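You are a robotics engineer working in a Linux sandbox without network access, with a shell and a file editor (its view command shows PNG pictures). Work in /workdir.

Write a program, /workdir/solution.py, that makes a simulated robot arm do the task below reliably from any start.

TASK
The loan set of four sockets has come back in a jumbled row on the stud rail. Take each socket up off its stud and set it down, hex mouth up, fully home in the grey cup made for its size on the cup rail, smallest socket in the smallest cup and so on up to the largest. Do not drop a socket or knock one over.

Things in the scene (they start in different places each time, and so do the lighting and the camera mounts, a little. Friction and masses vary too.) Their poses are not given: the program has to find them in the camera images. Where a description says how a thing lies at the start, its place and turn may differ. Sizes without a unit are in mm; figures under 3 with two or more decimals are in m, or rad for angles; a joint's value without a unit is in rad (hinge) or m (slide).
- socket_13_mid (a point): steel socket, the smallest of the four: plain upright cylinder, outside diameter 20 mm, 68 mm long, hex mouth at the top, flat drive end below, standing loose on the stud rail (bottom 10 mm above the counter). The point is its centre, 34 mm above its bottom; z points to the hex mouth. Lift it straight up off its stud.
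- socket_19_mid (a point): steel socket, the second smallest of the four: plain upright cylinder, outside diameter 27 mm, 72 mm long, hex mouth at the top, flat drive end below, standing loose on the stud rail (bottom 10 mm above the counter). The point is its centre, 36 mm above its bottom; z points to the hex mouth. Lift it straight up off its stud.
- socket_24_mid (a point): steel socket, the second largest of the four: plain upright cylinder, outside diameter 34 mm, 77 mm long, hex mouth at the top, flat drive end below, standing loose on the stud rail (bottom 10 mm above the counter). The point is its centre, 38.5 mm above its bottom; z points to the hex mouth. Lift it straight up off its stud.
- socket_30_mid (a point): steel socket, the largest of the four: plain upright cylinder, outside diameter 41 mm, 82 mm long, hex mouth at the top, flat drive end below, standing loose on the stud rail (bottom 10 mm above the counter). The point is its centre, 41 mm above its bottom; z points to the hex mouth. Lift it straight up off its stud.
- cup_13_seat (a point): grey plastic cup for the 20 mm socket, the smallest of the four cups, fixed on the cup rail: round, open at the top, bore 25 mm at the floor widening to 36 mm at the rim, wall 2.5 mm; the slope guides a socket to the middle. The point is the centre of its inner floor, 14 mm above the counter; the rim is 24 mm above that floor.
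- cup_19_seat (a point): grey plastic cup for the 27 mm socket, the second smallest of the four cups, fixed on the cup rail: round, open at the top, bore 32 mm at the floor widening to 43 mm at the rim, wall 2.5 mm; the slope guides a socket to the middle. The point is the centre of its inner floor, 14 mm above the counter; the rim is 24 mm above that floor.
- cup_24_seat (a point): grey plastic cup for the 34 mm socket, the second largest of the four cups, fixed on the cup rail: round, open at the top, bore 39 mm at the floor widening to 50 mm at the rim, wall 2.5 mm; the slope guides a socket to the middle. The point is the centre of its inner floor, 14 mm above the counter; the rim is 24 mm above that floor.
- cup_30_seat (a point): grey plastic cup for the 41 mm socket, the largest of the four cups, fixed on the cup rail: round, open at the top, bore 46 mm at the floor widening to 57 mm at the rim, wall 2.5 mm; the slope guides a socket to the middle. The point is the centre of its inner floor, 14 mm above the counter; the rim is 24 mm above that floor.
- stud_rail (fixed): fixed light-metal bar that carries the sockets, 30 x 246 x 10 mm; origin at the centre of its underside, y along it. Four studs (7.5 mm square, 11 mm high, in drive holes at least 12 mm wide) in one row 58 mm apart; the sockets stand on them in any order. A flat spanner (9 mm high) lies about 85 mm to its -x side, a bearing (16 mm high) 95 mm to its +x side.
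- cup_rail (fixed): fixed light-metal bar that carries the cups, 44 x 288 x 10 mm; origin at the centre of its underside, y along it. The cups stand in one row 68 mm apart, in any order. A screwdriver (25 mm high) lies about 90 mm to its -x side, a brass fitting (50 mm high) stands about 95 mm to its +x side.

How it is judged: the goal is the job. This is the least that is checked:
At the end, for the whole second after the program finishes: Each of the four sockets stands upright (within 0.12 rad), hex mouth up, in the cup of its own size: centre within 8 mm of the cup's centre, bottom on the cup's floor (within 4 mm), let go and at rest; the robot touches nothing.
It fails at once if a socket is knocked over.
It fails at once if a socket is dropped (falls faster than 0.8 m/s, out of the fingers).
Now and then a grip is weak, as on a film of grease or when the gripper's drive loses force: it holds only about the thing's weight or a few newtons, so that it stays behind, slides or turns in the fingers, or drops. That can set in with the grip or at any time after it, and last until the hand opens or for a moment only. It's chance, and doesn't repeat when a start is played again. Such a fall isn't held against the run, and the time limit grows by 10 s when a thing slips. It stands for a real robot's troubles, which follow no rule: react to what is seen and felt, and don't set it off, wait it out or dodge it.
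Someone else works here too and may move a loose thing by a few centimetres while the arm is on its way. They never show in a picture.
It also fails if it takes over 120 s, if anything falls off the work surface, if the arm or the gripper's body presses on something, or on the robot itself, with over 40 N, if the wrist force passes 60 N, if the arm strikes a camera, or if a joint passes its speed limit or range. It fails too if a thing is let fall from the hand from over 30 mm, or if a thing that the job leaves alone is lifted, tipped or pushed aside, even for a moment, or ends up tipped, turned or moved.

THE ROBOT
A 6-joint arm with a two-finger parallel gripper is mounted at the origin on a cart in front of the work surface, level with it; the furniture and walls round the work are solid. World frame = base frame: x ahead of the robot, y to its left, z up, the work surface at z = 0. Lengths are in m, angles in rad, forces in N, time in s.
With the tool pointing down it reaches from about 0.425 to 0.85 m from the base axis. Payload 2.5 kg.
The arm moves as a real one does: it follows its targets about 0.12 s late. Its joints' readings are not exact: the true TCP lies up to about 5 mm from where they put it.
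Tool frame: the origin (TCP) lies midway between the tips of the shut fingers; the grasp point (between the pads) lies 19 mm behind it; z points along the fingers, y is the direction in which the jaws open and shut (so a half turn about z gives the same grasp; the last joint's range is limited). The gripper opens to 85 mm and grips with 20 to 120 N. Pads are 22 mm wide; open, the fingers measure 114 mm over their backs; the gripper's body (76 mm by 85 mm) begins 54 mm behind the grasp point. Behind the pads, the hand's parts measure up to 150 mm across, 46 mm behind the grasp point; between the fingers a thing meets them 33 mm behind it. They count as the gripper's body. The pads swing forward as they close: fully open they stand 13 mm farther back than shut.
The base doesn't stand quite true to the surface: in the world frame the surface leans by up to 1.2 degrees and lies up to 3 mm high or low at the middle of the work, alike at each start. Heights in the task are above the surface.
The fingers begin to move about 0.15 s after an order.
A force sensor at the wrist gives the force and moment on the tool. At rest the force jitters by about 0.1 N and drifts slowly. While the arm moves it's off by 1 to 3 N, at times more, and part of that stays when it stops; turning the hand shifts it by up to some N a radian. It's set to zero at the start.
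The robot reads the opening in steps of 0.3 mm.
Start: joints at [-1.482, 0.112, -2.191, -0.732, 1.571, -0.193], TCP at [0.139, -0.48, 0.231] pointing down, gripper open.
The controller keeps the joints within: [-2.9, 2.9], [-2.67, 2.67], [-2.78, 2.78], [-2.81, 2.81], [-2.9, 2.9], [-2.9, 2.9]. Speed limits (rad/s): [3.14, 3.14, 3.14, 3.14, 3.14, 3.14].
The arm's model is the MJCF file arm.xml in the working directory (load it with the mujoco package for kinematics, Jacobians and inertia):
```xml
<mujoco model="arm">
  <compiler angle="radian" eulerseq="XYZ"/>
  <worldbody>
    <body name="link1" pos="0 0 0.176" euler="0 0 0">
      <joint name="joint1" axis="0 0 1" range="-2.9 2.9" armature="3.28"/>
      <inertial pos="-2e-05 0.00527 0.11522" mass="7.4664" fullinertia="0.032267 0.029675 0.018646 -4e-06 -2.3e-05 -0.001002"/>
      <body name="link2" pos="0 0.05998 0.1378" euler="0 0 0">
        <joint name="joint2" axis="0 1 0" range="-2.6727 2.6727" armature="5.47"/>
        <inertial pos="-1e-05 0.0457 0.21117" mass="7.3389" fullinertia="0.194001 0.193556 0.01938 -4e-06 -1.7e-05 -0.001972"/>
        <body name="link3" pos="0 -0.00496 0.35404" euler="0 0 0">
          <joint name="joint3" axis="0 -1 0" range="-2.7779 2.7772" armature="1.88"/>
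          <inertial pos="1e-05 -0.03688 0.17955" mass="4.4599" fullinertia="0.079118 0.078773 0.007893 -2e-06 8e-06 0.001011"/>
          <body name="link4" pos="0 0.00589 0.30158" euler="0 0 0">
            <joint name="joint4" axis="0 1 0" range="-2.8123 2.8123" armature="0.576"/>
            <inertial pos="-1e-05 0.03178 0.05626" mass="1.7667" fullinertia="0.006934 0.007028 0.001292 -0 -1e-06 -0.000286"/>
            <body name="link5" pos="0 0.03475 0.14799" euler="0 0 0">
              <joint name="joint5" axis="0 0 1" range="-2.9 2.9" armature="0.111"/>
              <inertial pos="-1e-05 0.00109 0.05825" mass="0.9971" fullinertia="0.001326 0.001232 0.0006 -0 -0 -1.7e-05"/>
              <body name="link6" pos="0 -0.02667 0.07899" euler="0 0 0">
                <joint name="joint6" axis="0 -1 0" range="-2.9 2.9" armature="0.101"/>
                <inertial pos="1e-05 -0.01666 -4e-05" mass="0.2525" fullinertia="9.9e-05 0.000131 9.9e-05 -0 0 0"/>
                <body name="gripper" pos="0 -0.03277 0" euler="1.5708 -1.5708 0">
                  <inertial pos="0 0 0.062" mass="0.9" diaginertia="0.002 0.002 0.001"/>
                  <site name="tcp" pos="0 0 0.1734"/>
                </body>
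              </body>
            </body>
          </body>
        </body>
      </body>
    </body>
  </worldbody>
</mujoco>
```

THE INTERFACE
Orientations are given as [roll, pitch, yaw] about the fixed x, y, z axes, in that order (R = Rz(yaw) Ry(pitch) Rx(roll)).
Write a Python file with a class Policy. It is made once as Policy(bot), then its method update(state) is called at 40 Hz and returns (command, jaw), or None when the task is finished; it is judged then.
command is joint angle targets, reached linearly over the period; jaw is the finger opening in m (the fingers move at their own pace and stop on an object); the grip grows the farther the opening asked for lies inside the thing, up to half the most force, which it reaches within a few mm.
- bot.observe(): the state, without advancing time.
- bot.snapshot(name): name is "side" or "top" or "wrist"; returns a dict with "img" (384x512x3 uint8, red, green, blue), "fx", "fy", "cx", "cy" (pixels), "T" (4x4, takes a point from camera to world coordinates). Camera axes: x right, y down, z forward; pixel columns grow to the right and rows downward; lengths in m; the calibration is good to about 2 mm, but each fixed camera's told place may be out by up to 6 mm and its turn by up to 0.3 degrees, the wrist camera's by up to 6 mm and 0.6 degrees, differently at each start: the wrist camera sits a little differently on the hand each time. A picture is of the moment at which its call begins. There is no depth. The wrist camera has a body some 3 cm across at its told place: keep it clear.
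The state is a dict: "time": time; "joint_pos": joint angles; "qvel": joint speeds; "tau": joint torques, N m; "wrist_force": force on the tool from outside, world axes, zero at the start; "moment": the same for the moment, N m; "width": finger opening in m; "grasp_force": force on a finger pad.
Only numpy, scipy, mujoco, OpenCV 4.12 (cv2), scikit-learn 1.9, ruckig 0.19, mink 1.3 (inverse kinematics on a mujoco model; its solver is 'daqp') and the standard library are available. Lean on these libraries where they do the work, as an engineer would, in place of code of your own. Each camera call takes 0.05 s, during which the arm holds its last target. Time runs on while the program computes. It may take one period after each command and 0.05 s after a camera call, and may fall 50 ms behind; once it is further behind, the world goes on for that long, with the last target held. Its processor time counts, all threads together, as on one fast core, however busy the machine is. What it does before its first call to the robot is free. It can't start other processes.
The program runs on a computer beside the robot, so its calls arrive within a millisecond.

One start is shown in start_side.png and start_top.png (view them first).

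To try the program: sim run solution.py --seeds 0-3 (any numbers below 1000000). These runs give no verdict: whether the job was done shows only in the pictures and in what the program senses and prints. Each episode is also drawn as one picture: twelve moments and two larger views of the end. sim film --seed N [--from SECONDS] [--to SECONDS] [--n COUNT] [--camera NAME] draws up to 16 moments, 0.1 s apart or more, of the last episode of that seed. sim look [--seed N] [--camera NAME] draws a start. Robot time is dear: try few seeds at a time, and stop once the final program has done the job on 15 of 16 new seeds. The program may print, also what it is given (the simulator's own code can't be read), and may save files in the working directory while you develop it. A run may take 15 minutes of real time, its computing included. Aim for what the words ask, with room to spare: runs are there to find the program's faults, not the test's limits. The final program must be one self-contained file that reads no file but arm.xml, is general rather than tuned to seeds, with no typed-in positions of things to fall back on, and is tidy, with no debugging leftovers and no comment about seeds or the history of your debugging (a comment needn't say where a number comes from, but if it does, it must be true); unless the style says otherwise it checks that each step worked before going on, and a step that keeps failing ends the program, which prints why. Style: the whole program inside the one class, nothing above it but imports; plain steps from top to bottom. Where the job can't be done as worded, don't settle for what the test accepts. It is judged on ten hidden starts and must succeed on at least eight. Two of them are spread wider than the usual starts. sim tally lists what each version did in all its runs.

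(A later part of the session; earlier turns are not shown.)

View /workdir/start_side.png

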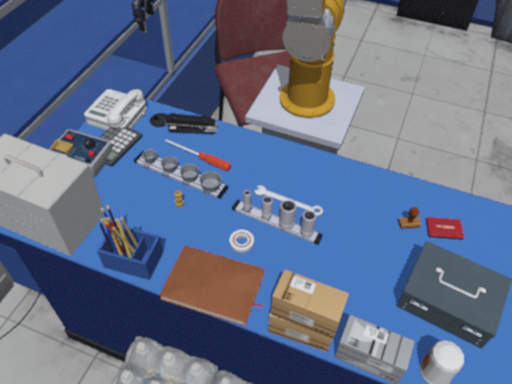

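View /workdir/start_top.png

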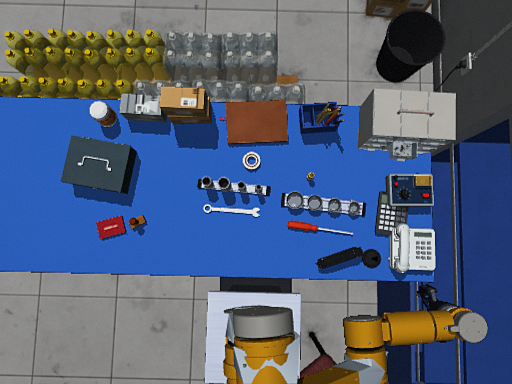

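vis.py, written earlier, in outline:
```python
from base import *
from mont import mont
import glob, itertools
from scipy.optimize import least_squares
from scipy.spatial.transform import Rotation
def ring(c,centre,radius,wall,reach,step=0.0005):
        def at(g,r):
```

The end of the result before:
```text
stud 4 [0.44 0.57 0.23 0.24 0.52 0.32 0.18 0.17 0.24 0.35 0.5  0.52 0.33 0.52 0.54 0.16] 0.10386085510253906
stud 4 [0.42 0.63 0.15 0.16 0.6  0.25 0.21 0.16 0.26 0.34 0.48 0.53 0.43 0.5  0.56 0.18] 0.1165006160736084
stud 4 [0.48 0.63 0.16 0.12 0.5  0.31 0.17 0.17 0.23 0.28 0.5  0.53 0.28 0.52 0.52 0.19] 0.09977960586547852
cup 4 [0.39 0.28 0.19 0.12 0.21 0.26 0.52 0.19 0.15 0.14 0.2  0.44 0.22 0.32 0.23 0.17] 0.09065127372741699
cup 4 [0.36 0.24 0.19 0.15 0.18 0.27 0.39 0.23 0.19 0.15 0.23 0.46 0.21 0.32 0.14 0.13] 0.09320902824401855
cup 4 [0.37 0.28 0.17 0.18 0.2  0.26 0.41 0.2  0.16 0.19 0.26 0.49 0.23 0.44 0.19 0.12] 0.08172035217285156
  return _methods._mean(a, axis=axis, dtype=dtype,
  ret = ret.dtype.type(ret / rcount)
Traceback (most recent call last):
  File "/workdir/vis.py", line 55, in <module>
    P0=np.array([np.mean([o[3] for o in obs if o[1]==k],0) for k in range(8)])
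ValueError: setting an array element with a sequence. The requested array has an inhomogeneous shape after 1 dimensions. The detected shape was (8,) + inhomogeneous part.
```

```bash
cd /workdir; cat > prof.py <<'E'
from vis import *
f=sorted(glob.glob('d/run_*'))
ims=[]
for kk,so,co in((0,[1,0,3,2],[0,2,3,1]),(1,[1,2,3,0],[1,2,0,3])):
    L,tr=pickle.load(open(f[kk],'rb')); cup,stud=Base.__new__(Base).rails(L[0])
    for name,r,pitch,R,Z,wall,order in(('stud',stud,.058,D/2,Ls+.01,.0028,so),('cup',cup,.068,D/2+.0105,np.full(4,.038),.0025,co)):
        _,x,y,a=r; e=np.array([-np.sin(a),np.cos(a)]); slots=[np.array([x,y])+e*pitch*s for s in(-1.5,-.5,.5,1.5)]
        c=[c for c in L if c['tag']==name][5]
        for s,k in zip(slots,order):
            p,sc=ring(c,np.r_[s,Z[k]],R[k],wall,.02)
            g=np.arange(-180,180)*.0002; X,Y=np.meshgrid(g,g,indexing='ij')
            im=cv2.remap(c['img'],project(c,np.stack([X,Y,0*X],-1)+p).astype(np.float32),None,cv2.INTER_CUBIC)
            for a in np.linspace(0,6.28,24):
                for rr in (R[k],R[k]-wall): cv2.circle(im,(int(180+rr/.0002*np.cos(a)),int(180+rr/.0002*np.sin(a))),1,(255,0,0),-1)
            ims.append(im)
mont(ims,4)
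E
python prof.py
```

View /workdir/m.png

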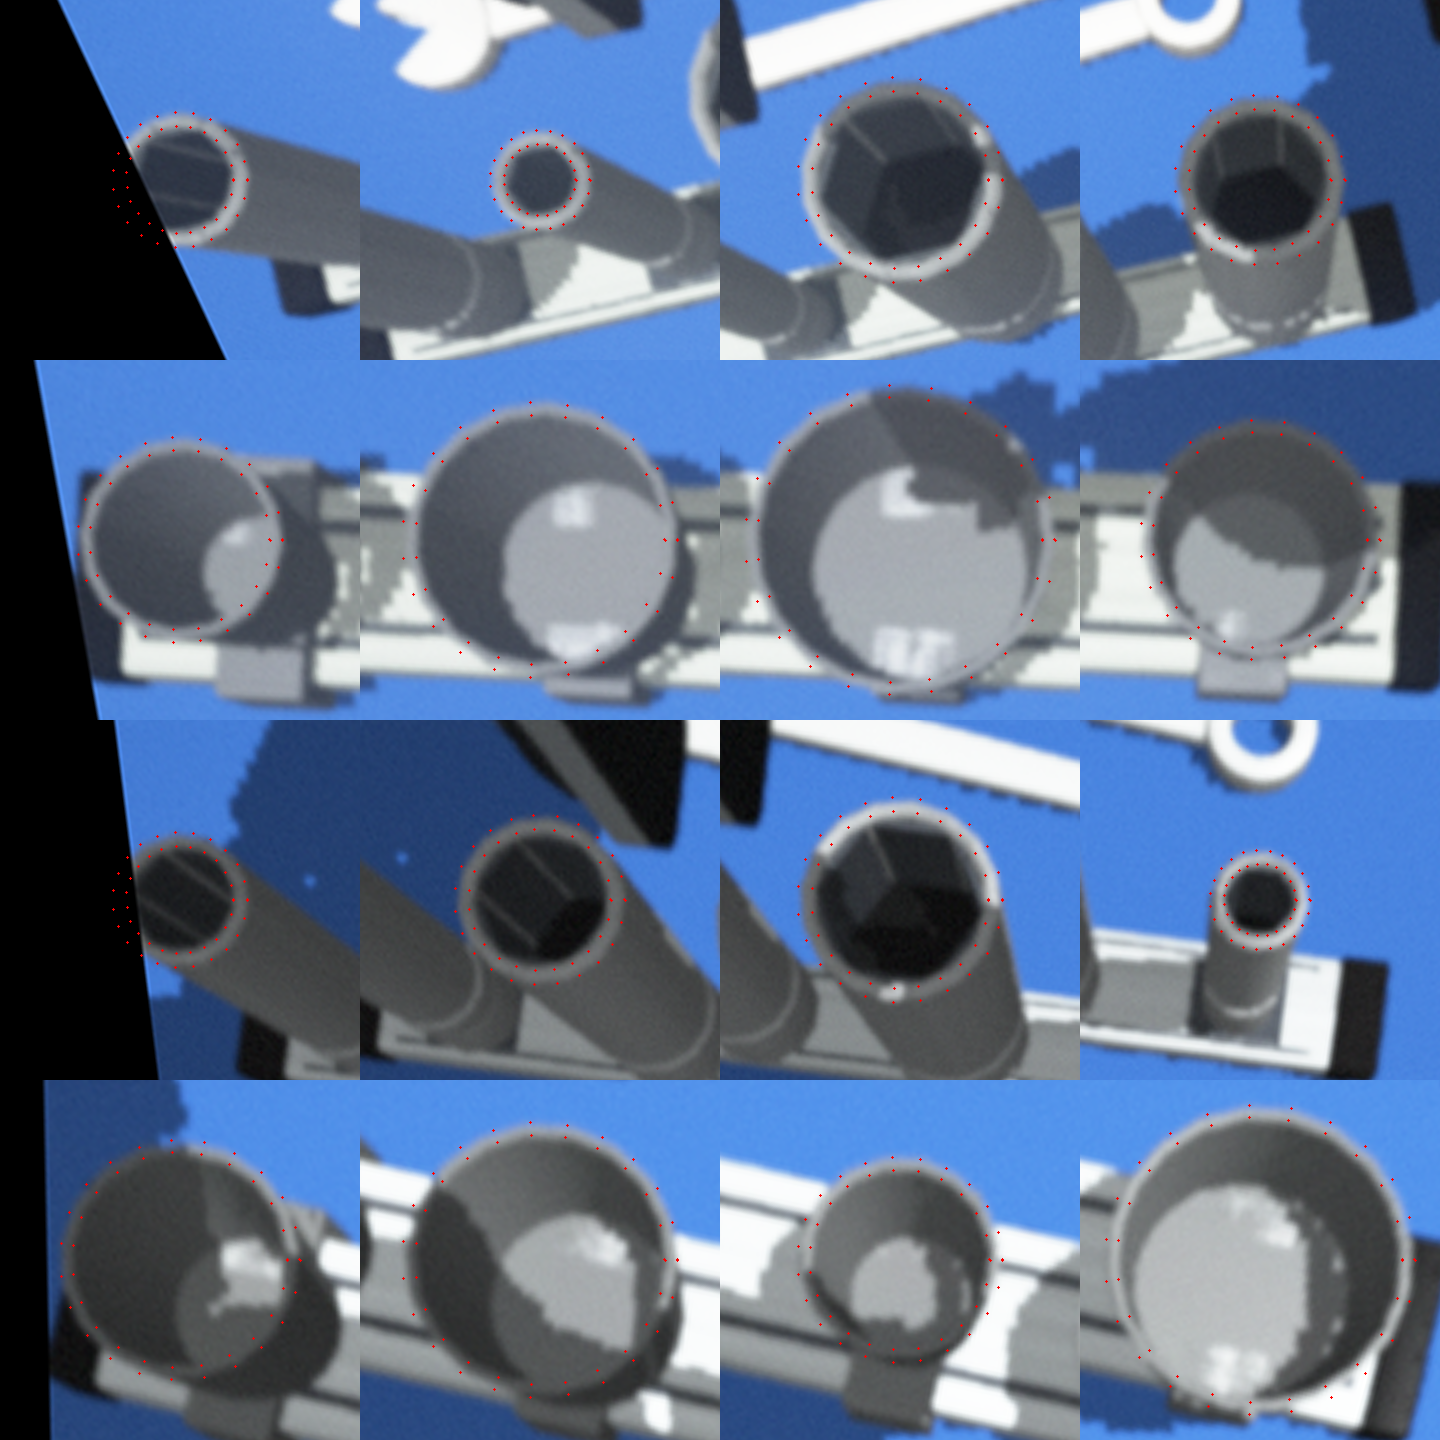

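```bash
cd /workdir; cat > vis2.py <<'E'
from vis import *
def feat(c):
    im=np.log(cv2.GaussianBlur(c['img'].astype(np.float32),(0,0),0.6)+15)
    c['f']=np.dstack([im[...,0],im[...,2]-im[...,0]])
def score(c,cand):
    A=np.linspace(0,2*np.pi,40,endpoint=False); u=np.c_[np.cos(A),np.sin(A),0*A]
    R=c['T'][:3,:3]; K=np.array([[c['fx'],0,c['cx']],[0,c['fy'],c['cy']],[0,0,1]])
    p=((cand[:,:3]-c['T'][:3,3])@R@K.T).astype(np.float32); u=(u@R@K.T).astype(np.float32)
    s=[]
    for d in(-.0022,0,.0022):
        r=(cand[:,3:]+d).astype(np.float32); x,y,w=(p[:,[i]]+r*u[:,i] for i in range(3))
        s.append(cv2.remap(c['f'],x/w,y/w,cv2.INTER_LINEAR,borderMode=cv2.BORDER_REPLICATE))
    a=s[1][...,0]-s[0][...,0]; b=np.maximum(s[1][...,0]-s[2][...,0],s[2][...,1]-s[1][...,1])
    sat=lambda x:x/(abs(x)+0.2)
    return (sat(a)+sat(np.maximum(b,0))).mean(1)/2
def ring2(c,centre,radius,reach):
    best=np.r_[centre,radius]
    for step,n,m in((.001,int(reach/.001),1),(.0004,3,2),(.00015,3,3)):
        g=np.arange(-n,n+1)*step
        cand=best+np.stack(np.meshgrid(g,g,0,np.arange(-m,m+1)*step*.6),-1).reshape(-1,4)
        s=score(c,cand); best=cand[s.argmax()]
    return best[:3],s.max(),best[3]
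if __name__=='__main__':
  for kk,f in enumerate(sorted(glob.glob('d/run_*'))[:2]):
    L,tr=pickle.load(open(f,'rb')); cup,stud=Base.__new__(Base).rails(L[0])
    for c in L: feat(c)
    obs=[];ims=[]
    for name,r,pitch,R,Z in(('stud',stud,.058,D/2-.0014,Ls+.01),('cup',cup,.068,D/2+.009,np.full(4,.038))):
        _,x,y,a=r; e=np.array([-np.sin(a),np.cos(a)]); slots=[np.array([x,y])+e*pitch*s for s in(-1.5,-.5,.5,1.5)]
        V=[c for c in L if c['tag']==name]
        for c in V[:3]:
            t=time.time()
            M=np.array([[ring2(c,np.r_[s,Z[k]],R[k],.02)[1] for k in range(4)] for s in slots]); print(name,M.ravel(),time.time()-t)
        order=M.argmax(1)
        for vi,c in enumerate(V):
            for s,k in zip(slots,order):
                uv=project(c,np.r_[s,Z[k]])
                if not(45<uv[1]<300 and 50<uv[0]<460): continue
                p,sc,rr=ring2(c,np.r_[s,Z[k]],R[k],.02)
                obs.append((c,k+4*(name=='cup'),project(c,p),p,sc,vi,rr/R[k]))
    for sel in (range(8),(0,1,2),(0,2),(3,4,5,6)):
        O=[o for o in obs if o[5] in sel]
        P0=np.array([np.mean([o[3] for o in obs if o[1]==k],0) for k in range(8)])
        def res(x,raw=False):
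            dT=np.eye(4);dT[:3,:3]=Rotation.from_rotvec(x[3:6]).as_matrix();dT[:3,3]=x[:3]
            P=P0+x[6:].reshape(8,3)
            r=np.array([project(dict(o[0],T=o[0]['T']@dT),P[o[1]])-o[2] for o in O])
            if raw: return r
            return np.r_[r.ravel()/.5,x[:3]/.003,x[3:6]/.006,x[6:]/.01]
        s=least_squares(res,np.zeros(30),loss='soft_l1'); r=res(s.x,True)
        print(sel,'cam',s.x[:3]*1e3,np.degrees(s.x[3:6]),'rms',r.std(),abs(r).max())
        print(((P0+s.x[6:].reshape(8,3))*1e3-np.c_[np.zeros((8,2)),np.r_[Ls+.01,[.038]*4]*1e3]).T)
        if len(sel)==8: print(np.array([o[4] for o in O])); print(np.linalg.norm(r,axis=1)); print(np.array([o[6] for o in O]))
E
python vis2.py
```

```text
stud [0.44 0.57 0.27 0.26 0.52 0.4  0.24 0.18 0.3  0.34 0.42 0.6  0.4  0.49 0.61 0.21] 0.17419934272766113
stud [0.4  0.68 0.24 0.23 0.63 0.37 0.26 0.27 0.31 0.31 0.48 0.63 0.42 0.49 0.65 0.24] 0.18009471893310547
stud [0.5  0.67 0.22 0.19 0.49 0.39 0.27 0.19 0.31 0.3  0.43 0.59 0.39 0.44 0.54 0.29] 0.1773526668548584
cup [0.37 0.29 0.2  0.17 0.23 0.22 0.49 0.28 0.2  0.2  0.24 0.4  0.29 0.36 0.31 0.21] 0.18654894828796387
cup [0.39 0.34 0.26 0.22 0.2  0.26 0.38 0.25 0.22 0.17 0.2  0.42 0.22 0.3  0.32 0.2 ] 0.18269968032836914
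cup [0.41 0.3  0.22 0.22 0.21 0.27 0.42 0.26 0.24 0.24 0.27 0.47 0.26 0.45 0.3  0.23] 0.2047557830810547
range(0, 8) cam [ 4.9  -1.81 -0.71] [0.2  0.07 0.21] rms 0.3157487434624031 1.6697883930086448
[[ 450.65  464.01  424.14  437.43  546.79  557.03  550.36  553.7 ]
 [  80.97   24.79  193.88  137.38 -331.42 -128.46 -263.77 -195.96]
 [  -1.79   -1.3    -2.73   -1.93    1.46    1.83    0.52    0.82]]
[0.57 0.52 0.6  0.61 0.68 0.63 0.63 0.65 0.67 0.49 0.59 0.54 0.73 0.51 0.62 0.71 0.67 0.68 0.72 0.68 0.68 0.59 0.68 0.68 0.57 0.61 0.59 0.37 0.49 0.4  0.36 0.39 0.38
 0.42 0.3  0.41 0.42 0.47 0.45 0.46 0.47 0.53 0.38 0.38 0.4  0.51 0.43 0.42 0.36 0.57 0.55 0.48 0.39 0.53 0.45]
[0.32 0.38 0.17 0.1  0.19 0.18 0.08 0.13 0.11 0.95 0.21 0.09 0.12 2.21 0.23 0.12 0.29 0.1  0.34 0.12 0.2  0.62 0.11 0.04 0.17 0.33 0.1  0.2  0.21 0.63 0.34 0.21 0.7
 0.41 0.36 0.22 0.24 0.26 0.44 0.17 0.56 0.39 0.41 0.68 0.48 0.13 0.47 0.11 0.37 0.22 0.27 0.11 0.26 0.26 0.28]
[0.98 0.96 0.96 0.95 0.97 0.95 0.96 0.95 0.96 1.03 0.97 0.95 0.96 1.13 0.95 0.96 0.97 0.95 0.96 0.95 0.95 0.96 0.96 0.95 0.96 0.98 0.96 1.   0.99 1.   0.97 0.98 1.01
 0.99 0.99 0.98 0.99 0.99 1.01 0.99 1.   0.99 0.98 1.   0.99 0.99 0.99 1.   0.99 0.99 0.99 0.99 1.   1.   1.  ]
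(0, 1, 2) cam [ 4.34 -1.82 -0.26] [0.16 0.2  0.01] rms 0.18811280361701704 0.5831424085490369
[[ 450.96  464.29  423.88  437.3   547.24  556.59  550.55  553.48]
 [  81.04   24.97  193.55  137.28 -330.97 -128.96 -263.73 -196.18]
 [  -0.62   -0.92   -2.02   -1.35    2.58    3.67    1.07   -0.11]]
(0, 2) cam [ 3.99 -1.77 -0.24] [0.18 0.26 0.02] rms 0.13022496396307748 0.49155314781171455
[[ 451.04  464.35  423.86  437.24  547.27  556.46  550.36  553.46]
 [  80.88   24.91  193.61  137.23 -331.04 -129.12 -263.59 -196.15]
 [  -0.63   -1.21   -2.2    -1.21    2.1     3.89    1.7    -0.2 ]]
(3, 4, 5, 6) cam [ 5.05 -1.79 -0.76] [0.2  0.04 0.21] rms 0.3663773745512399 1.7397354207454612
[[ 450.52  464.02  424.18  437.48  546.74  557.13  550.3   553.72]
 [  80.85   24.87  193.85  137.39 -331.17 -128.43 -263.84 -195.91]
 [  -2.3    -1.26   -2.72   -1.84    1.69    1.75    0.13    1.06]]
stud [0.46 0.64 0.31 0.28 0.42 0.53 0.68 0.3  0.39 0.4  0.52 0.66 0.69 0.31 0.24 0.19] 0.19173264503479004
stud [0.41 0.69 0.3  0.26 0.41 0.5  0.62 0.26 0.38 0.39 0.53 0.69 0.69 0.44 0.32 0.27] 0.16875243186950684
stud [0.48 0.66 0.19 0.16 0.38 0.51 0.66 0.2  0.36 0.35 0.53 0.69 0.55 0.46 0.2  0.24] 0.1610698699951172
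cup [0.28 0.47 0.32 0.25 0.26 0.31 0.58 0.26 0.38 0.31 0.19 0.19 0.26 0.28 0.42 0.52] 0.1816554069519043
cup [0.33 0.44 0.41 0.29 0.26 0.32 0.43 0.26 0.43 0.3  0.24 0.21 0.24 0.26 0.38 0.52] 0.17458748817443848
cup [0.23 0.35 0.31 0.23 0.24 0.27 0.47 0.27 0.39 0.27 0.23 0.17 0.26 0.26 0.32 0.66] 0.17647123336791992
range(0, 8) cam [ 0.44 -3.82 -1.95] [ 0.09 -0.21 -0.21] rms 0.39000083234980193 2.908364576944763
[[ 489.73  467.78  475.06  482.28  548.95  518.49  533.69  564.32]
 [-106.73 -278.92 -221.51 -164.02  249.56  116.83  182.97  315.39]
 [  -2.24   -2.35   -2.05   -1.8    -0.83   -0.49   -0.53   -0.44]]
[0.64 0.68 0.66 0.69 0.69 0.62 0.69 0.69 0.66 0.66 0.69 0.55 0.75 0.74 0.74 0.73 0.72 0.7  0.77 0.68 0.7  0.78 0.63 0.68 0.76 0.67 0.73 0.69 0.47 0.58 0.38 0.52 0.44
 0.43 0.43 0.52 0.35 0.47 0.39 0.66 0.56 0.58 0.51 0.46 0.47 0.53 0.59 0.46 0.42 0.56 0.55 0.53 0.6  0.53 0.58 0.45]
[0.16 0.35 0.19 0.08 0.11 0.08 0.11 0.13 0.14 0.24 0.1  0.41 0.21 0.14 0.14 0.08 0.33 0.16 0.21 0.19 0.11 0.22 0.63 0.09 0.12 0.29 0.41 0.15 0.31 0.3  0.17 0.02 0.12
 2.11 0.21 0.15 0.43 0.09 0.93 0.16 0.17 0.15 0.23 0.14 0.12 0.09 0.14 0.28 2.93 0.1  0.03 0.31 0.07 0.49 0.18 0.73]
[0.97 0.95 0.96 0.95 0.97 0.96 0.95 0.96 0.96 0.95 0.96 0.97 0.96 0.95 0.95 0.96 0.95 0.94 0.95 0.95 0.96 0.96 0.94 0.96 0.95 0.97 0.95 0.95 0.99 0.98 0.99 0.97 0.99
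 1.04 1.   0.99 0.98 0.98 0.98 0.99 0.99 0.99 1.   0.98 0.98 0.99 0.98 0.99 1.06 0.99 0.99 1.   0.98 1.01 0.99 0.96]
(0, 1, 2) cam [-0.03 -3.12 -0.16] [ 0.14 -0.09 -0.03] rms 0.2518972076830864 1.3780770475903523
[[ 490.03  467.65  475.03  482.32  549.22  518.3   533.9   564.37]
 [-107.9  -277.74 -220.84 -164.3   248.71  117.86  183.27  314.06]
 [  -0.09   -0.7    -0.17    0.05    3.      1.2    -0.14    1.84]]
(0, 2) cam [ 0.05 -2.96 -0.22] [ 0.18 -0.11 -0.04] rms 0.07780084352310664 0.19299838833063632
[[ 490.05  467.65  475.    482.29  549.04  518.26  533.63  564.32]
 [-107.86 -277.86 -220.82 -164.27  248.64  117.72  183.22  314.14]
 [  -0.5    -1.07   -0.31   -0.01    3.21    0.5     0.96    1.61]]
(3, 4, 5, 6) cam [ 0.43 -3.62 -2.09] [ 0.12 -0.21 -0.2 ] rms 0.3669502255032297 2.52611179460132
[[ 489.63  467.73  474.97  482.29  548.88  518.37  533.62  564.31]
 [-106.59 -278.96 -221.69 -164.02  249.7   116.8   182.99  315.46]
 [  -2.34   -2.16   -2.25   -1.72   -1.87   -0.57   -0.22   -0.41]]
```

```bash
cd /workdir; cat > solution.py <<'E'
import cv2
import mink
import mujoco
import numpy as np
import ruckig
from scipy.optimize import least_squares, linear_sum_assignment
from scipy.spatial.transform import Rotation


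class Policy:
    """Moves four sockets from the stud rail into their cups.

    Each step is a generator that yields once per control period. Sockets and cups are numbered
    0 to 3 from the smallest. A pose is (x, y, z, yaw) of the TCP with the tool pointing down.
    """

    PERIOD = 0.025
    DIAMETER = np.array([0.020, 0.027, 0.034, 0.041])
    LENGTH = np.array([0.068, 0.072, 0.077, 0.082])
    MOUTH_RING = 0.474 * DIAMETER - 0.00125     # radius of the light ring round a socket's mouth
    RIM_RING = DIAMETER / 2 + 0.0088            # radius of the light ring that is a cup's rim
    BITE = 0.019 + LENGTH / 4                   # depth of the TCP below the mouth in a grip
    CUP_PITCH, CUP_DEPTH, RIM_HEIGHT, RAIL_HEIGHT = 0.068, 0.024, 0.038, 0.010
    SURVEY_HEIGHT = 0.20
    MIN_REACH = 0.425
    OPEN = 0.085
    SOCKET_SCORE = 0.42                         # least ring score that counts as a socket's mouth

    def __init__(self, bot):
        self.bot = bot
        self.model = mujoco.MjModel.from_xml_path("arm.xml")
        self.data = mujoco.MjData(self.model)
        self.arm = mink.Configuration(self.model)
        self.task = mink.FrameTask("tcp", "site", position_cost=1.0, orientation_cost=0.5)
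        self.state = bot.observe()
        self.arm.update(np.array(self.state["joint_pos"]))
        tool = self.tool()
        self.pose = np.r_[tool[:3, 3], np.arctan2(tool[1, 0], tool[0, 0])]
        self.jaw = self.OPEN
        self.mount = np.eye(4)                  # correction to the wrist camera's told pose
        self.rims = np.zeros((4, 3))
        self.mouths = np.zeros((4, 3))
        self.steps = self.job()

    def update(self, state):
        self.state = state
        try:
            next(self.steps)
        except StopIteration:
            return None
        except RuntimeError as reason:
            print("Stopped:", reason)
            return None
        return self.arm.q.copy(), self.jaw

    # ---------------------------------------------------------------- the job

    def job(self):
        cup_rail, stud_rail = self.find_rails()
        yield from self.survey(cup_rail, stud_rail)
        pick_yaw, place_yaw = min(
            ((stud_rail[2] + turn, cup_rail[2] + turn) for turn in (-np.pi / 2, np.pi / 2)),
            key=lambda yaws: max(abs(yaw - np.arctan2(rail[1], rail[0]))
                                 for yaw, rail in zip(yaws, (stud_rail, cup_rail))))
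        for k in (3, 2, 1, 0):
            for _ in range(4):
                if (yield from self.transfer(k, pick_yaw, place_yaw)):
                    break
            else:
                raise RuntimeError(f"{self.name(k)} is not in its cup after four tries")
        yield from self.move([*self.pose[:2], self.SURVEY_HEIGHT, self.pose[3]])
        print("Done: all four sockets are in their cups.")

    def transfer(self, k, pick_yaw, place_yaw):
        """One try at socket k. True if it is seen standing in its cup afterwards."""
        if not (yield from self.aim(k, pick_yaw)):
            return False
        grip = yield from self.pick(k)
        if grip is None:
            return False
        yield from self.carry(k, grip, place_yaw)
        yield from self.place(k, grip)
        return (yield from self.check_seated(k))

    def survey(self, cup_rail, stud_rail):
        """Measures the cups and the sockets, and with them the wrist camera's mount."""
        cup_views = yield from self.look_round(*cup_rail)
        along = np.array([-np.sin(cup_rail[2]), np.cos(cup_rail[2]), 0])
        slots = [np.r_[cup_rail[:2], self.RIM_HEIGHT] + i * self.CUP_PITCH * along
                 for i in (-1.5, -0.5, 0.5, 1.5)]
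        scores = [[sum(self.find_ring(view, slot, radius, 0.024)[1] for view in cup_views)
                   for radius in self.RIM_RING] for slot in slots]
        order = linear_sum_assignment(scores, maximize=True)[1]
        self.rims[order] = slots
        self.calibrate(self.sightings(cup_views, self.rims, self.RIM_RING, 0.024), order)

        stud_views = yield from self.look_round(*stud_rail)
        for k in (3, 2, 1, 0):
            near = np.r_[stud_rail[:2], self.RAIL_HEIGHT + self.LENGTH[k]]
            mouth = self.locate(k, stud_views, near, 0.14, self.mouths[k + 1:])
            if mouth is None:
                raise RuntimeError(f"{self.name(k)} is not to be seen on the stud rail")
            self.mouths[k] = mouth
        seen = self.sightings(cup_views, self.rims, self.RIM_RING, 0.003)
        seen += [(view, 4 + k, pixel) for view, k, pixel
                 in self.sightings(stud_views, self.mouths, self.MOUTH_RING, 0.003)]
        self.calibrate(seen, order)

    def look_round(self, x, y, yaw):
        """Three wrist pictures of a place, with the hand turned a quarter turn between them."""
        bearing, reach = np.arctan2(y, x), max(np.hypot(x, y), self.MIN_REACH)
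        x, y = reach * np.cos(bearing), reach * np.sin(bearing)
        first = np.pi / 2 if self.pose[3] > yaw else -np.pi / 2
        self.jaw = self.OPEN
        yield from self.move([*self.pose[:2], max(self.pose[2], self.SURVEY_HEIGHT), self.pose[3]])
        views = []
        for turn, lower in ((first, 0), (0, 0.055), (-first, 0)):
            heading = np.clip(yaw + turn, bearing - 2, bearing + 2)
            yield from self.move([x, y, self.SURVEY_HEIGHT - lower, heading])
            views.append((yield from self.look()))
        return views

    def aim(self, k, yaw):
        """Hovers over socket k and measures it afresh. False if it had to be looked for."""
        self.jaw = self.DIAMETER[k] + 0.034
        yield from self.travel([*self.mouths[k, :2], self.mouths[k, 2] + 0.025, yaw])
        view = yield from self.look()
        mouth, score = self.find_ring(view, self.mouths[k], self.MOUTH_RING[k], 0.006)
        if score > self.SOCKET_SCORE and np.linalg.norm(mouth - self.mouths[k]) < 0.004:
            self.mouths[k] = mouth
            return True
        print(f"{self.name(k)} is not where it was: looking for it.")
        views = yield from self.look_round(*self.mouths[k, :2], yaw - np.sign(yaw) * np.pi / 2)
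        mouth = self.locate(k, views, self.mouths[k], 0.09, np.delete(self.mouths, k, axis=0))
        if mouth is None:
            raise RuntimeError(f"{self.name(k)} is not to be seen standing")
        self.mouths[k] = mouth
        return False

    def pick(self, k):
        """Grips socket k and eases it up. Returns its mouth's offset from the TCP, or None."""
        hover = self.pose.copy()
        low = np.r_[self.mouths[k] - [0, 0, self.BITE[k]], hover[3]]
        yield from self.move([*low[:2], *hover[2:]])
        rest = self.force()
        if (yield from self.move(low, 0.08, stop=lambda: self.force()[2] - rest[2] > 6)):
            print(f"The fingers met something at {self.name(k)}.")
            yield from self.move(hover)
            return None
        yield from self.wait(0.2)
        self.jaw = self.DIAMETER[k] - 0.010
        yield from self.wait_for_fingers()
        view = yield from self.look()
        mouth, score = self.find_ring(view, self.mouths[k], self.MOUTH_RING[k], 0.005)
        grip = (mouth - view["tool"][:3, 3]) @ view["tool"][:3, :3]
        if self.holding(k) and score > self.SOCKET_SCORE:
            yield from self.move(low + [0, 0, 0.007, 0], 0.05)
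            slide = yield from self.measure_slide(k, grip)
            if slide is not None and slide < 0.002:
                return grip
            yield from self.move(low, 0.03)
        print(f"The grip on {self.name(k)} did not hold: gripping again.")
        yield from self.let_go(k)
        return None

    def carry(self, k, grip, yaw):
        """Takes the socket over the others to just above its cup."""
        hang = self.LENGTH[k] - self.BITE[k]
        high = self.mouths[:, 2].max() + 0.020 + hang
        yield from self.move([*self.pose[:2], high, self.pose[3]], 0.25)
        offset = Rotation.from_euler("xz", [np.pi, yaw]).apply(grip * [1, 0, 0])
        x, y, z = self.rims[k] - offset
        yield from self.move([x, y, high, yaw])
        yield from self.move([x, y, z + hang + 0.02, yaw], 0.25)

    def place(self, k, grip):
        """Lowers the socket to the cup's floor, giving way to the sloping wall, and lets go."""
        slide = yield from self.measure_slide(k, grip)
        if slide is None or not self.holding(k):
            raise RuntimeError(f"{self.name(k)} was lost on the way")
        floor = self.rims[k, 2] - self.CUP_DEPTH + self.LENGTH[k] - self.BITE[k] + slide
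        rest = self.force()
        while self.pose[2] > floor - 0.008:
            push = self.force() - rest
            side = np.hypot(*push[:2])
            if push[2] > 4 and push[2] > side:
                break
            speed = np.clip(2.0 * (self.pose[2] - floor - 0.003), 0.007, 0.05)
            give = push[:2] * min(0.001 * max(side - 2.5, 0), 0.008) / max(side, 1)
            self.command(self.pose + self.PERIOD * np.r_[give, -speed * (side < 6), 0])
            yield
        self.command([*self.pose[:2], max(self.pose[2], self.tool()[2, 3]), self.pose[3]])
        print("touch", k, 1000 * (self.pose[2] - floor), 1000 * slide, push, 1000 * grip)
        yield from self.let_go(k)

    def let_go(self, k):
        self.jaw = self.DIAMETER[k] + 0.026
        yield from self.wait_for_fingers()
        yield from self.move(self.pose + [0, 0, self.BITE[k] + 0.025, 0], 0.2)

    def check_seated(self, k):
        view = yield from self.look()
        home = self.rims[k] + [0, 0, self.LENGTH[k] - self.CUP_DEPTH]
        mouth, score = self.find_ring(view, home, self.MOUTH_RING[k], 0.012)
        self.mouths[k] = mouth
        print("seated", k, 1000 * (mouth - home), score)
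        return score > self.SOCKET_SCORE and np.linalg.norm(mouth - home) < 0.0055

    def name(self, k):
        return f"the {1000 * self.DIAMETER[k]:.0f} mm socket"

    # ---------------------------------------------------------------- seeing

    def find_rails(self):
        """(x, y, yaw) of the cup rail and the stud rail: bars with blue counter all round them."""
        top, cell = self.bot.snapshot("top"), 0.003
        x, y = np.meshgrid(np.arange(0.2, 0.95, cell), np.arange(-0.7, 0.7, cell), indexing="ij")
        pixels = self.project(top, top["T"], np.dstack([x, y, np.full_like(x, self.RAIL_HEIGHT)]))
        plan = cv2.remap(top["img"], pixels.astype(np.float32), None, cv2.INTER_LINEAR)
        red, _, blue = cv2.split(plan.astype(np.float32))
        thing = np.clip((0.4 - (blue - red) / (blue + red + 10)) / 0.25, 0, 1)
        dx, dy = np.mgrid[-60:61, -60:61] * cell
        rails = []
        for name, width, length in (("cup rail", 0.044, 0.288), ("stud rail", 0.030, 0.246)):
            best, rail = 0.6, None
            for yaw in np.radians(np.arange(-90, 90, 3)):
                across = abs(dx * np.cos(yaw) + dy * np.sin(yaw)) - width / 2
                along = abs(dy * np.cos(yaw) - dx * np.sin(yaw)) - length / 2
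                bar = (across < 0) & (along < 0)
                sides = (across > 0.006) & (across < 0.024) & (along < 0)
                ends = (across < 0) & (along > 0.002) & (along < 0.015)
                kernel = bar / bar.sum() - 0.7 * sides / sides.sum() - 0.3 * ends / ends.sum()
                match = cv2.filter2D(thing, -1, kernel.astype(np.float32))
                for other in rails:
                    match[np.hypot(x - other[0], y - other[1]) < 0.1] = 0
                i = match.argmax()
                if match.flat[i] > best:
                    best, rail = match.flat[i], np.array([x.flat[i], y.flat[i], yaw])
            if rail is None:
                raise RuntimeError(f"the {name} is not to be seen")
            rails.append(rail)
        return rails

    def look(self):
        """A wrist picture, once the arm has settled, as log red and log blue."""
        yield from self.wait(0.3)
        self.state = self.bot.observe()
        view = dict(self.bot.snapshot("wrist"), tool=self.tool())
        smooth = cv2.GaussianBlur(view["img"].astype(np.float32), (0, 0), 0.6)
        view["log"] = np.log(np.ascontiguousarray(smooth[..., ::2]) + 15)
        return view

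    @staticmethod
    def project(view, camera, points):
        local = (points - camera[:3, 3]) @ camera[:3, :3]
        return local[..., :2] / local[..., 2:] * [view["fx"], view["fy"]] + [view["cx"], view["cy"]]

    def ring_scores(self, view, rings):
        """How much each level circle (x, y, z, radius) looks like a light ring, from 0 to 1."""
        camera = view["T"] @ self.mount
        lens = np.array([[view["fx"], 0, view["cx"]], [0, view["fy"], view["cy"]], [0, 0, 1]])
        to_image = camera[:3, :3] @ lens.T
        angles = np.linspace(0, 2 * np.pi, 40, endpoint=False)
        spokes = (np.c_[np.cos(angles), np.sin(angles), 0 * angles] @ to_image).astype(np.float32)
        centres = ((rings[:, :3] - camera[:3, 3]) @ to_image).astype(np.float32)
        radii = rings[:, 3:].astype(np.float32)
        samples = []
        for radius in (radii - 0.0022, radii, radii + 0.0022):
            u, v, w = (centres[:, [i]] + radius * spokes[:, i] for i in range(3))
            samples.append(cv2.remap(view["log"], u / w, v / w, cv2.INTER_LINEAR,
                                     borderMode=cv2.BORDER_REPLICATE))
        inward, outward = samples[1] - samples[0], samples[1] - samples[2]
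        darker_inside = np.minimum(inward[..., 0], inward[..., 1])
        darker_or_blue_outside = np.maximum(outward[..., 0] - np.minimum(outward[..., 1], 0), 0)
        return sum((edge / (abs(edge) + 0.2)).mean(axis=1)
                   for edge in (darker_inside, darker_or_blue_outside)) / 2

    def find_ring(self, view, centre, radius, reach, avoid=()):
        """Centre and score of the best ring within reach of centre, at that height."""
        best = np.r_[centre, radius]
        for step, span, sizes in ((0.00125, reach, 1), (0.0004, 0.0012, 2), (0.00015, 0.00045, 2)):
            shifts = np.arange(-round(span / step), round(span / step) + 1) * step
            rings = best + np.stack(np.meshgrid(shifts, shifts, 0, 0), axis=-1).reshape(-1, 4)
            rings = rings[self.off_counter(view, rings[:, :3])]
            for other in avoid:
                rings = rings[np.linalg.norm(rings[:, :2] - other[:2], axis=1) > 0.022]
            if len(rings) == 0:
                return np.array(centre), 0.0
            rings = np.vstack([rings + [0, 0, 0, i * step * min(0.5, 25 * radius)]
                               for i in range(-sizes, sizes + 1)])
            scores = np.concatenate([self.ring_scores(view, rings[i:i + 5000])
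                                     for i in range(0, len(rings), 5000)])
            best = rings[scores.argmax()]
        return best[:3], scores.max()

    def off_counter(self, view, points):
        """Which points lie in the picture, on something other than the blue counter."""
        pixels = np.round(self.project(view, view["T"] @ self.mount, points)).astype(int)
        inside = np.clip(pixels, 0, np.array(view["log"].shape[1::-1]) - 1)
        red, blue = view["log"][inside[:, 1], inside[:, 0]].T
        return (pixels == inside).all(axis=1) & (blue - red < 0.55)

    def sightings(self, views, centres, radii, reach):
        """(view, ring number, pixel) of each ring that shows near its expected centre."""
        seen = []
        for view in views:
            for k, (centre, radius) in enumerate(zip(centres, radii)):
                found, score = self.find_ring(view, centre, radius, reach)
                if score > 0.25:
                    seen.append((view, k, self.project(view, view["T"] @ self.mount, found)))
        return seen

    def locate(self, k, views, near, reach, avoid):
        """The mouth of socket k where the views agree on it, or None."""
        for lead in views:
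            guess, score = self.find_ring(lead, near, self.MOUTH_RING[k], reach, avoid)
            seen = self.sightings(views, [guess], [self.MOUTH_RING[k]], 0.014)
            if score < self.SOCKET_SCORE or len(seen) < 2:
                continue
            fit = least_squares(lambda point: np.ravel(
                [self.project(view, view["T"] @ self.mount, point) - pixel
                 for view, _, pixel in seen]), guess, loss="soft_l1", x_scale=0.001)
            if np.median(abs(fit.fun)) < 1.5 and -0.012 < fit.x[2] - self.LENGTH[k] < 0.03:
                return fit.x
        return None

    def calibrate(self, seen, order):
        """Fits the camera mount, the straight row of cups and the mouths to all sightings."""
        def unpack(x):
            mount = np.eye(4)
            mount[:3, 3], mount[:3, :3] = x[:3], Rotation.from_rotvec(x[3:6]).as_matrix()
            along = Rotation.from_euler("xz", x[9:11]).apply([0, self.CUP_PITCH, 0])
            rims = x[6:9] + np.outer(np.argsort(order) - 1.5, along)
            return mount, np.vstack([rims, x[11:].reshape(4, 3)])

        def errors(x):
            mount, points = unpack(x)
            misses = [self.project(view, view["T"] @ mount, points[i]) - pixel
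                      for view, i, pixel in seen]
            return np.r_[np.ravel(misses) / 0.3, (x - start) / spread]

        row = self.rims[order[3]] - self.rims[order[0]]
        start = np.r_[np.zeros(6), self.rims.mean(axis=0), 0, np.arctan2(-row[0], row[1]),
                      self.mouths.ravel()]
        spread = np.r_[[0.003] * 3, [0.005] * 3, 0.03, 0.03, 0.005, 0.02, 0.2, [0.01] * 12]
        fit = least_squares(errors, start, loss="soft_l1", x_scale=spread)
        self.mount, points = unpack(fit.x)
        self.rims, self.mouths = points[:4], points[4:]
        print("calib", len(seen), np.median(abs(fit.fun[:-len(start)])), abs(fit.fun[:-len(start)]).max(), 1000 * fit.x[:11], 1000 * (self.mouths[:, 2] - self.LENGTH))
        if len(seen) < 8 or np.median(abs(fit.fun[:-len(start)])) > 3:
            raise RuntimeError("the wrist pictures do not agree with each other")

    def measure_slide(self, k, grip):
        """How far the socket has slid down in the fingers, or None if it is not seen in them."""
        view = yield from self.look()
        shifts = np.stack(np.meshgrid(0, np.arange(-0.002, 0.0021, 0.0005),
                                      np.arange(-0.006, 0.04, 0.0005)), axis=-1).reshape(-1, 3)
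        centres = (grip + shifts) @ view["tool"][:3, :3].T + view["tool"][:3, 3]
        scores = self.ring_scores(view, np.c_[centres, np.full(len(centres), self.MOUTH_RING[k])])
        print("slide", k, shifts[scores.argmax()] * 1000, scores.max())
        return shifts[scores.argmax(), 2] if scores.max() > self.SOCKET_SCORE else None

    # ---------------------------------------------------------------- feeling and moving

    def force(self):
        return np.array(self.state["wrist_force"])

    def holding(self, k):
        return abs(self.state["width"] - self.DIAMETER[k]) < 0.004

    def tool(self):
        """The tool frame according to the joint readings."""
        self.data.qpos[:] = self.state["joint_pos"]
        mujoco.mj_kinematics(self.model, self.data)
        frame = np.eye(4)
        frame[:3, :3] = self.data.site("tcp").xmat.reshape(3, 3)
        frame[:3, 3] = self.data.site("tcp").xpos
        return frame

    def command(self, pose):
        self.pose = np.array(pose, dtype=float)
        turn = mink.SO3.from_rpy_radians(np.pi, 0, self.pose[3])
        self.task.set_target(mink.SE3.from_rotation_and_translation(turn, self.pose[:3]))
        for _ in range(2):
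            step = mink.solve_ik(self.arm, [self.task], 1.0, "daqp", damping=1e-6)
            self.arm.integrate_inplace(step, 1.0)

    def move(self, goal, speed=0.45, stop=lambda: False):
        """A smooth move, in cylinder coordinates to keep off the base. True if stop() ended it."""
        plan, path = ruckig.InputParameter(4), ruckig.Trajectory(4)
        plan.current_position, plan.target_position = (
            [np.hypot(x, y), np.arctan2(y, x), z, yaw] for x, y, z, yaw in (self.pose, goal))
        scale = np.array([1, 1.6, 1, 4])
        plan.max_velocity, plan.max_acceleration, plan.max_jerk = np.outer([speed, 1.5, 12], scale)
        ruckig.Ruckig(4).calculate(plan, path)
        for time in np.arange(0, path.duration, self.PERIOD) + self.PERIOD:
            if stop():
                self.command([*self.tool()[:3, 3], self.pose[3]])
                return True
            reach, bearing, z, yaw = path.at_time(min(time, path.duration))[0]
            self.command([reach * np.cos(bearing), reach * np.sin(bearing), z, yaw])
            yield
        return False

    def travel(self, goal):
        """Takes the empty hand to goal, above the tops of all sockets."""
        high = max(self.mouths[:, 2].max() + 0.03, goal[2])
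        yield from self.move([*self.pose[:2], max(high, self.pose[2]), self.pose[3]])
        yield from self.move([*goal[:2], high, goal[3]])
        yield from self.move(goal)

    def wait(self, seconds):
        for _ in range(round(seconds / self.PERIOD)):
            yield

    def wait_for_fingers(self):
        yield from self.wait(0.25)
        for _ in range(20):
            width = self.state["width"]
            yield from self.wait(0.1)
            if abs(self.state["width"] - width) < 0.0005:
                return
E
cat > wrap.txt <<'E'

import pickle, time as _t
np.set_printoptions(precision=2,suppress=True,linewidth=170)
_P=Policy
class _Bot:
    def __init__(s,b): s.b=b; s.log=[]
    def observe(s): return s.b.observe()
    def snapshot(s,n):
        st=s.b.observe(); c=s.b.snapshot(n); s.log.append(dict(c,st=st,cam=n)); return c
class Policy(_P):
    def __init__(s,bot):
        s.tr=[]; super().__init__(_Bot(bot))
    def update(s,st):
        try: r=super().update(st)
        except Exception:
            import traceback; print(traceback.format_exc()); r=None
        s.tr.append(np.r_[st['time'],s.pose[:4],s.tool()[:3,3],st['wrist_force'],st['moment'],st['width'],st['grasp_force'],s.jaw])
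        if r is None:
            f='d/log_%d.pkl'%(_t.time()*1000); print(f)
            pickle.dump((s.bot.log,np.array(s.tr),s.mount,s.rims,s.mouths),open(f,'wb'))
        return r
E
cat solution.py wrap.txt > dev.py; sim run dev.py --seeds 1-2
```

```text
seed 1: ran (66.21 s, 1.33 s of it while the program computed)
  peaks (forces smoothed over 0.04 s; joint_speed as a share of its limit): {'wrist_N': 5.23, 'joint_speed': 0.57}
  printed:
    calib 12 0.31158848537065376 2.6905999898555897 [   4.64   -1.09   -0.35    6.81    2.47    0.1   551.92 -229.98   37.89    1.78  -46.72] [-68. -72. -77. -82.]
    calib 24 0.3338285154525522 3.5393019309963356 [   4.79   -1.65   -0.54    4.72    1.95   -0.25  551.98 -229.95   38.06   -0.13  -45.98] [7.75 7.51 6.34 7.35]
    slide 3 [0. 0. 0.] 0.6658268
    slide 3 [0. 0. 0.] 0.71002233
    touch 3 -0.7874799388556258 5.204170427930421e-15 [-1.04  0.41  5.25] [ -0.04   0.24 -39.18]
    seated 3 [ 0.25 -1.4   0.  ] 0.63095474
    slide 2 [0. 0. 0.] 0.6908448
    slide 2 [0. 0. 0.] 0.6441413
    touch 2 -1.689082676523776 5.204170427930421e-15 [-1.35  0.45  4.68] [ -0.08   0.19 -37.94]
    seated 2 [ 0.25 -1.95  0.  ] 0.628832
    slide 1 [0. 0. 7.] 0.63588226
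    The grip on the 27 mm socket did not hold: gripping again.
    slide 1 [0. 0. 0.] 0.6573621
    slide 1 [0. 0. 0.] 0.7222426
    touch 1 -0.9296014945035652 5.204170427930421e-15 [-1.35  0.12  4.12] [ -0.32   0.29 -36.62]
    seated 1 [ 0.   -1.25  0.  ] 0.71357167
    slide 0 [0. 0. 0.] 0.7140516
    slide 0 [0. 0. 0.] 0.67679065
    touch 0 -1.1639480885853661 5.204170427930421e-15 [-0.72  0.87  5.29] [ -0.13   0.18 -35.83]
    seated 0 [ 0.4  -1.85  0.  ] 0.55338323
    Done: all four sockets are in their cups.
    d/log_1799217303720.pkl
seed 2: ran (64.52 s, 1.44 s of it while the program computed)
  peaks (forces smoothed over 0.04 s; joint_speed as a share of its limit): {'wrist_N': 5.63, 'joint_speed': 0.57}
  printed:
    calib 12 0.29874219999849555 10.060230276061002 [   1.66   -4.22   -1.28    0.97   -7.58   -1.74  541.27  215.95   36.72    2.91 -230.25] [-68. -72. -77. -82.]
    calib 24 0.2790763050000086 9.18722120513176 [   0.36   -3.97   -0.99    1.93   -3.46   -1.05  541.25  216.06   36.47    1.58 -229.37] [7.2  6.75 7.06 7.35]
    slide 3 [0. 0. 0.] 0.7092508
    slide 3 [0. 0. 0.] 0.70439124
    touch 3 -0.03412340184376361 5.204170427930421e-15 [-0.97 -0.21  4.8 ] [  0.15   0.07 -38.94]
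    seated 3 [0.   0.85 0.  ] 0.6833304
    slide 2 [0. 0. 0.] 0.73092985
    slide 2 [0. 0. 0.] 0.7586715
    touch 2 -0.09535715230603314 5.204170427930421e-15 [-1.37 -0.21  5.38] [  0.28  -0.37 -37.72]
    seated 2 [0.4  0.85 0.  ] 0.6703514
    slide 1 [0. 0. 0.] 0.7917266
    slide 1 [0. 0. 0.] 0.7876847
    touch 1 -0.28006177367302654 5.204170427930421e-15 [-0.96  0.35  4.31] [  0.49  -0.17 -36.52]
    seated 1 [0.  0.4 0. ] 0.756827
    slide 0 [0. 0. 0.] 0.8143485
    slide 0 [0. 0. 0.] 0.795159
    touch 0 -0.756313002067778 5.204170427930421e-15 [-1.32 -0.25  4.75] [  0.04  -0.22 -35.81]
    seated 0 [0.65 1.   0.  ] 0.6196545
    Done: all four sockets are in their cups.
    d/log_1799217293166.pkl
seed 1 drawn, picture: /workdir/pics/film_8_1.png
seed 2 drawn, picture: /workdir/pics/film_8_2.png
2 run
```

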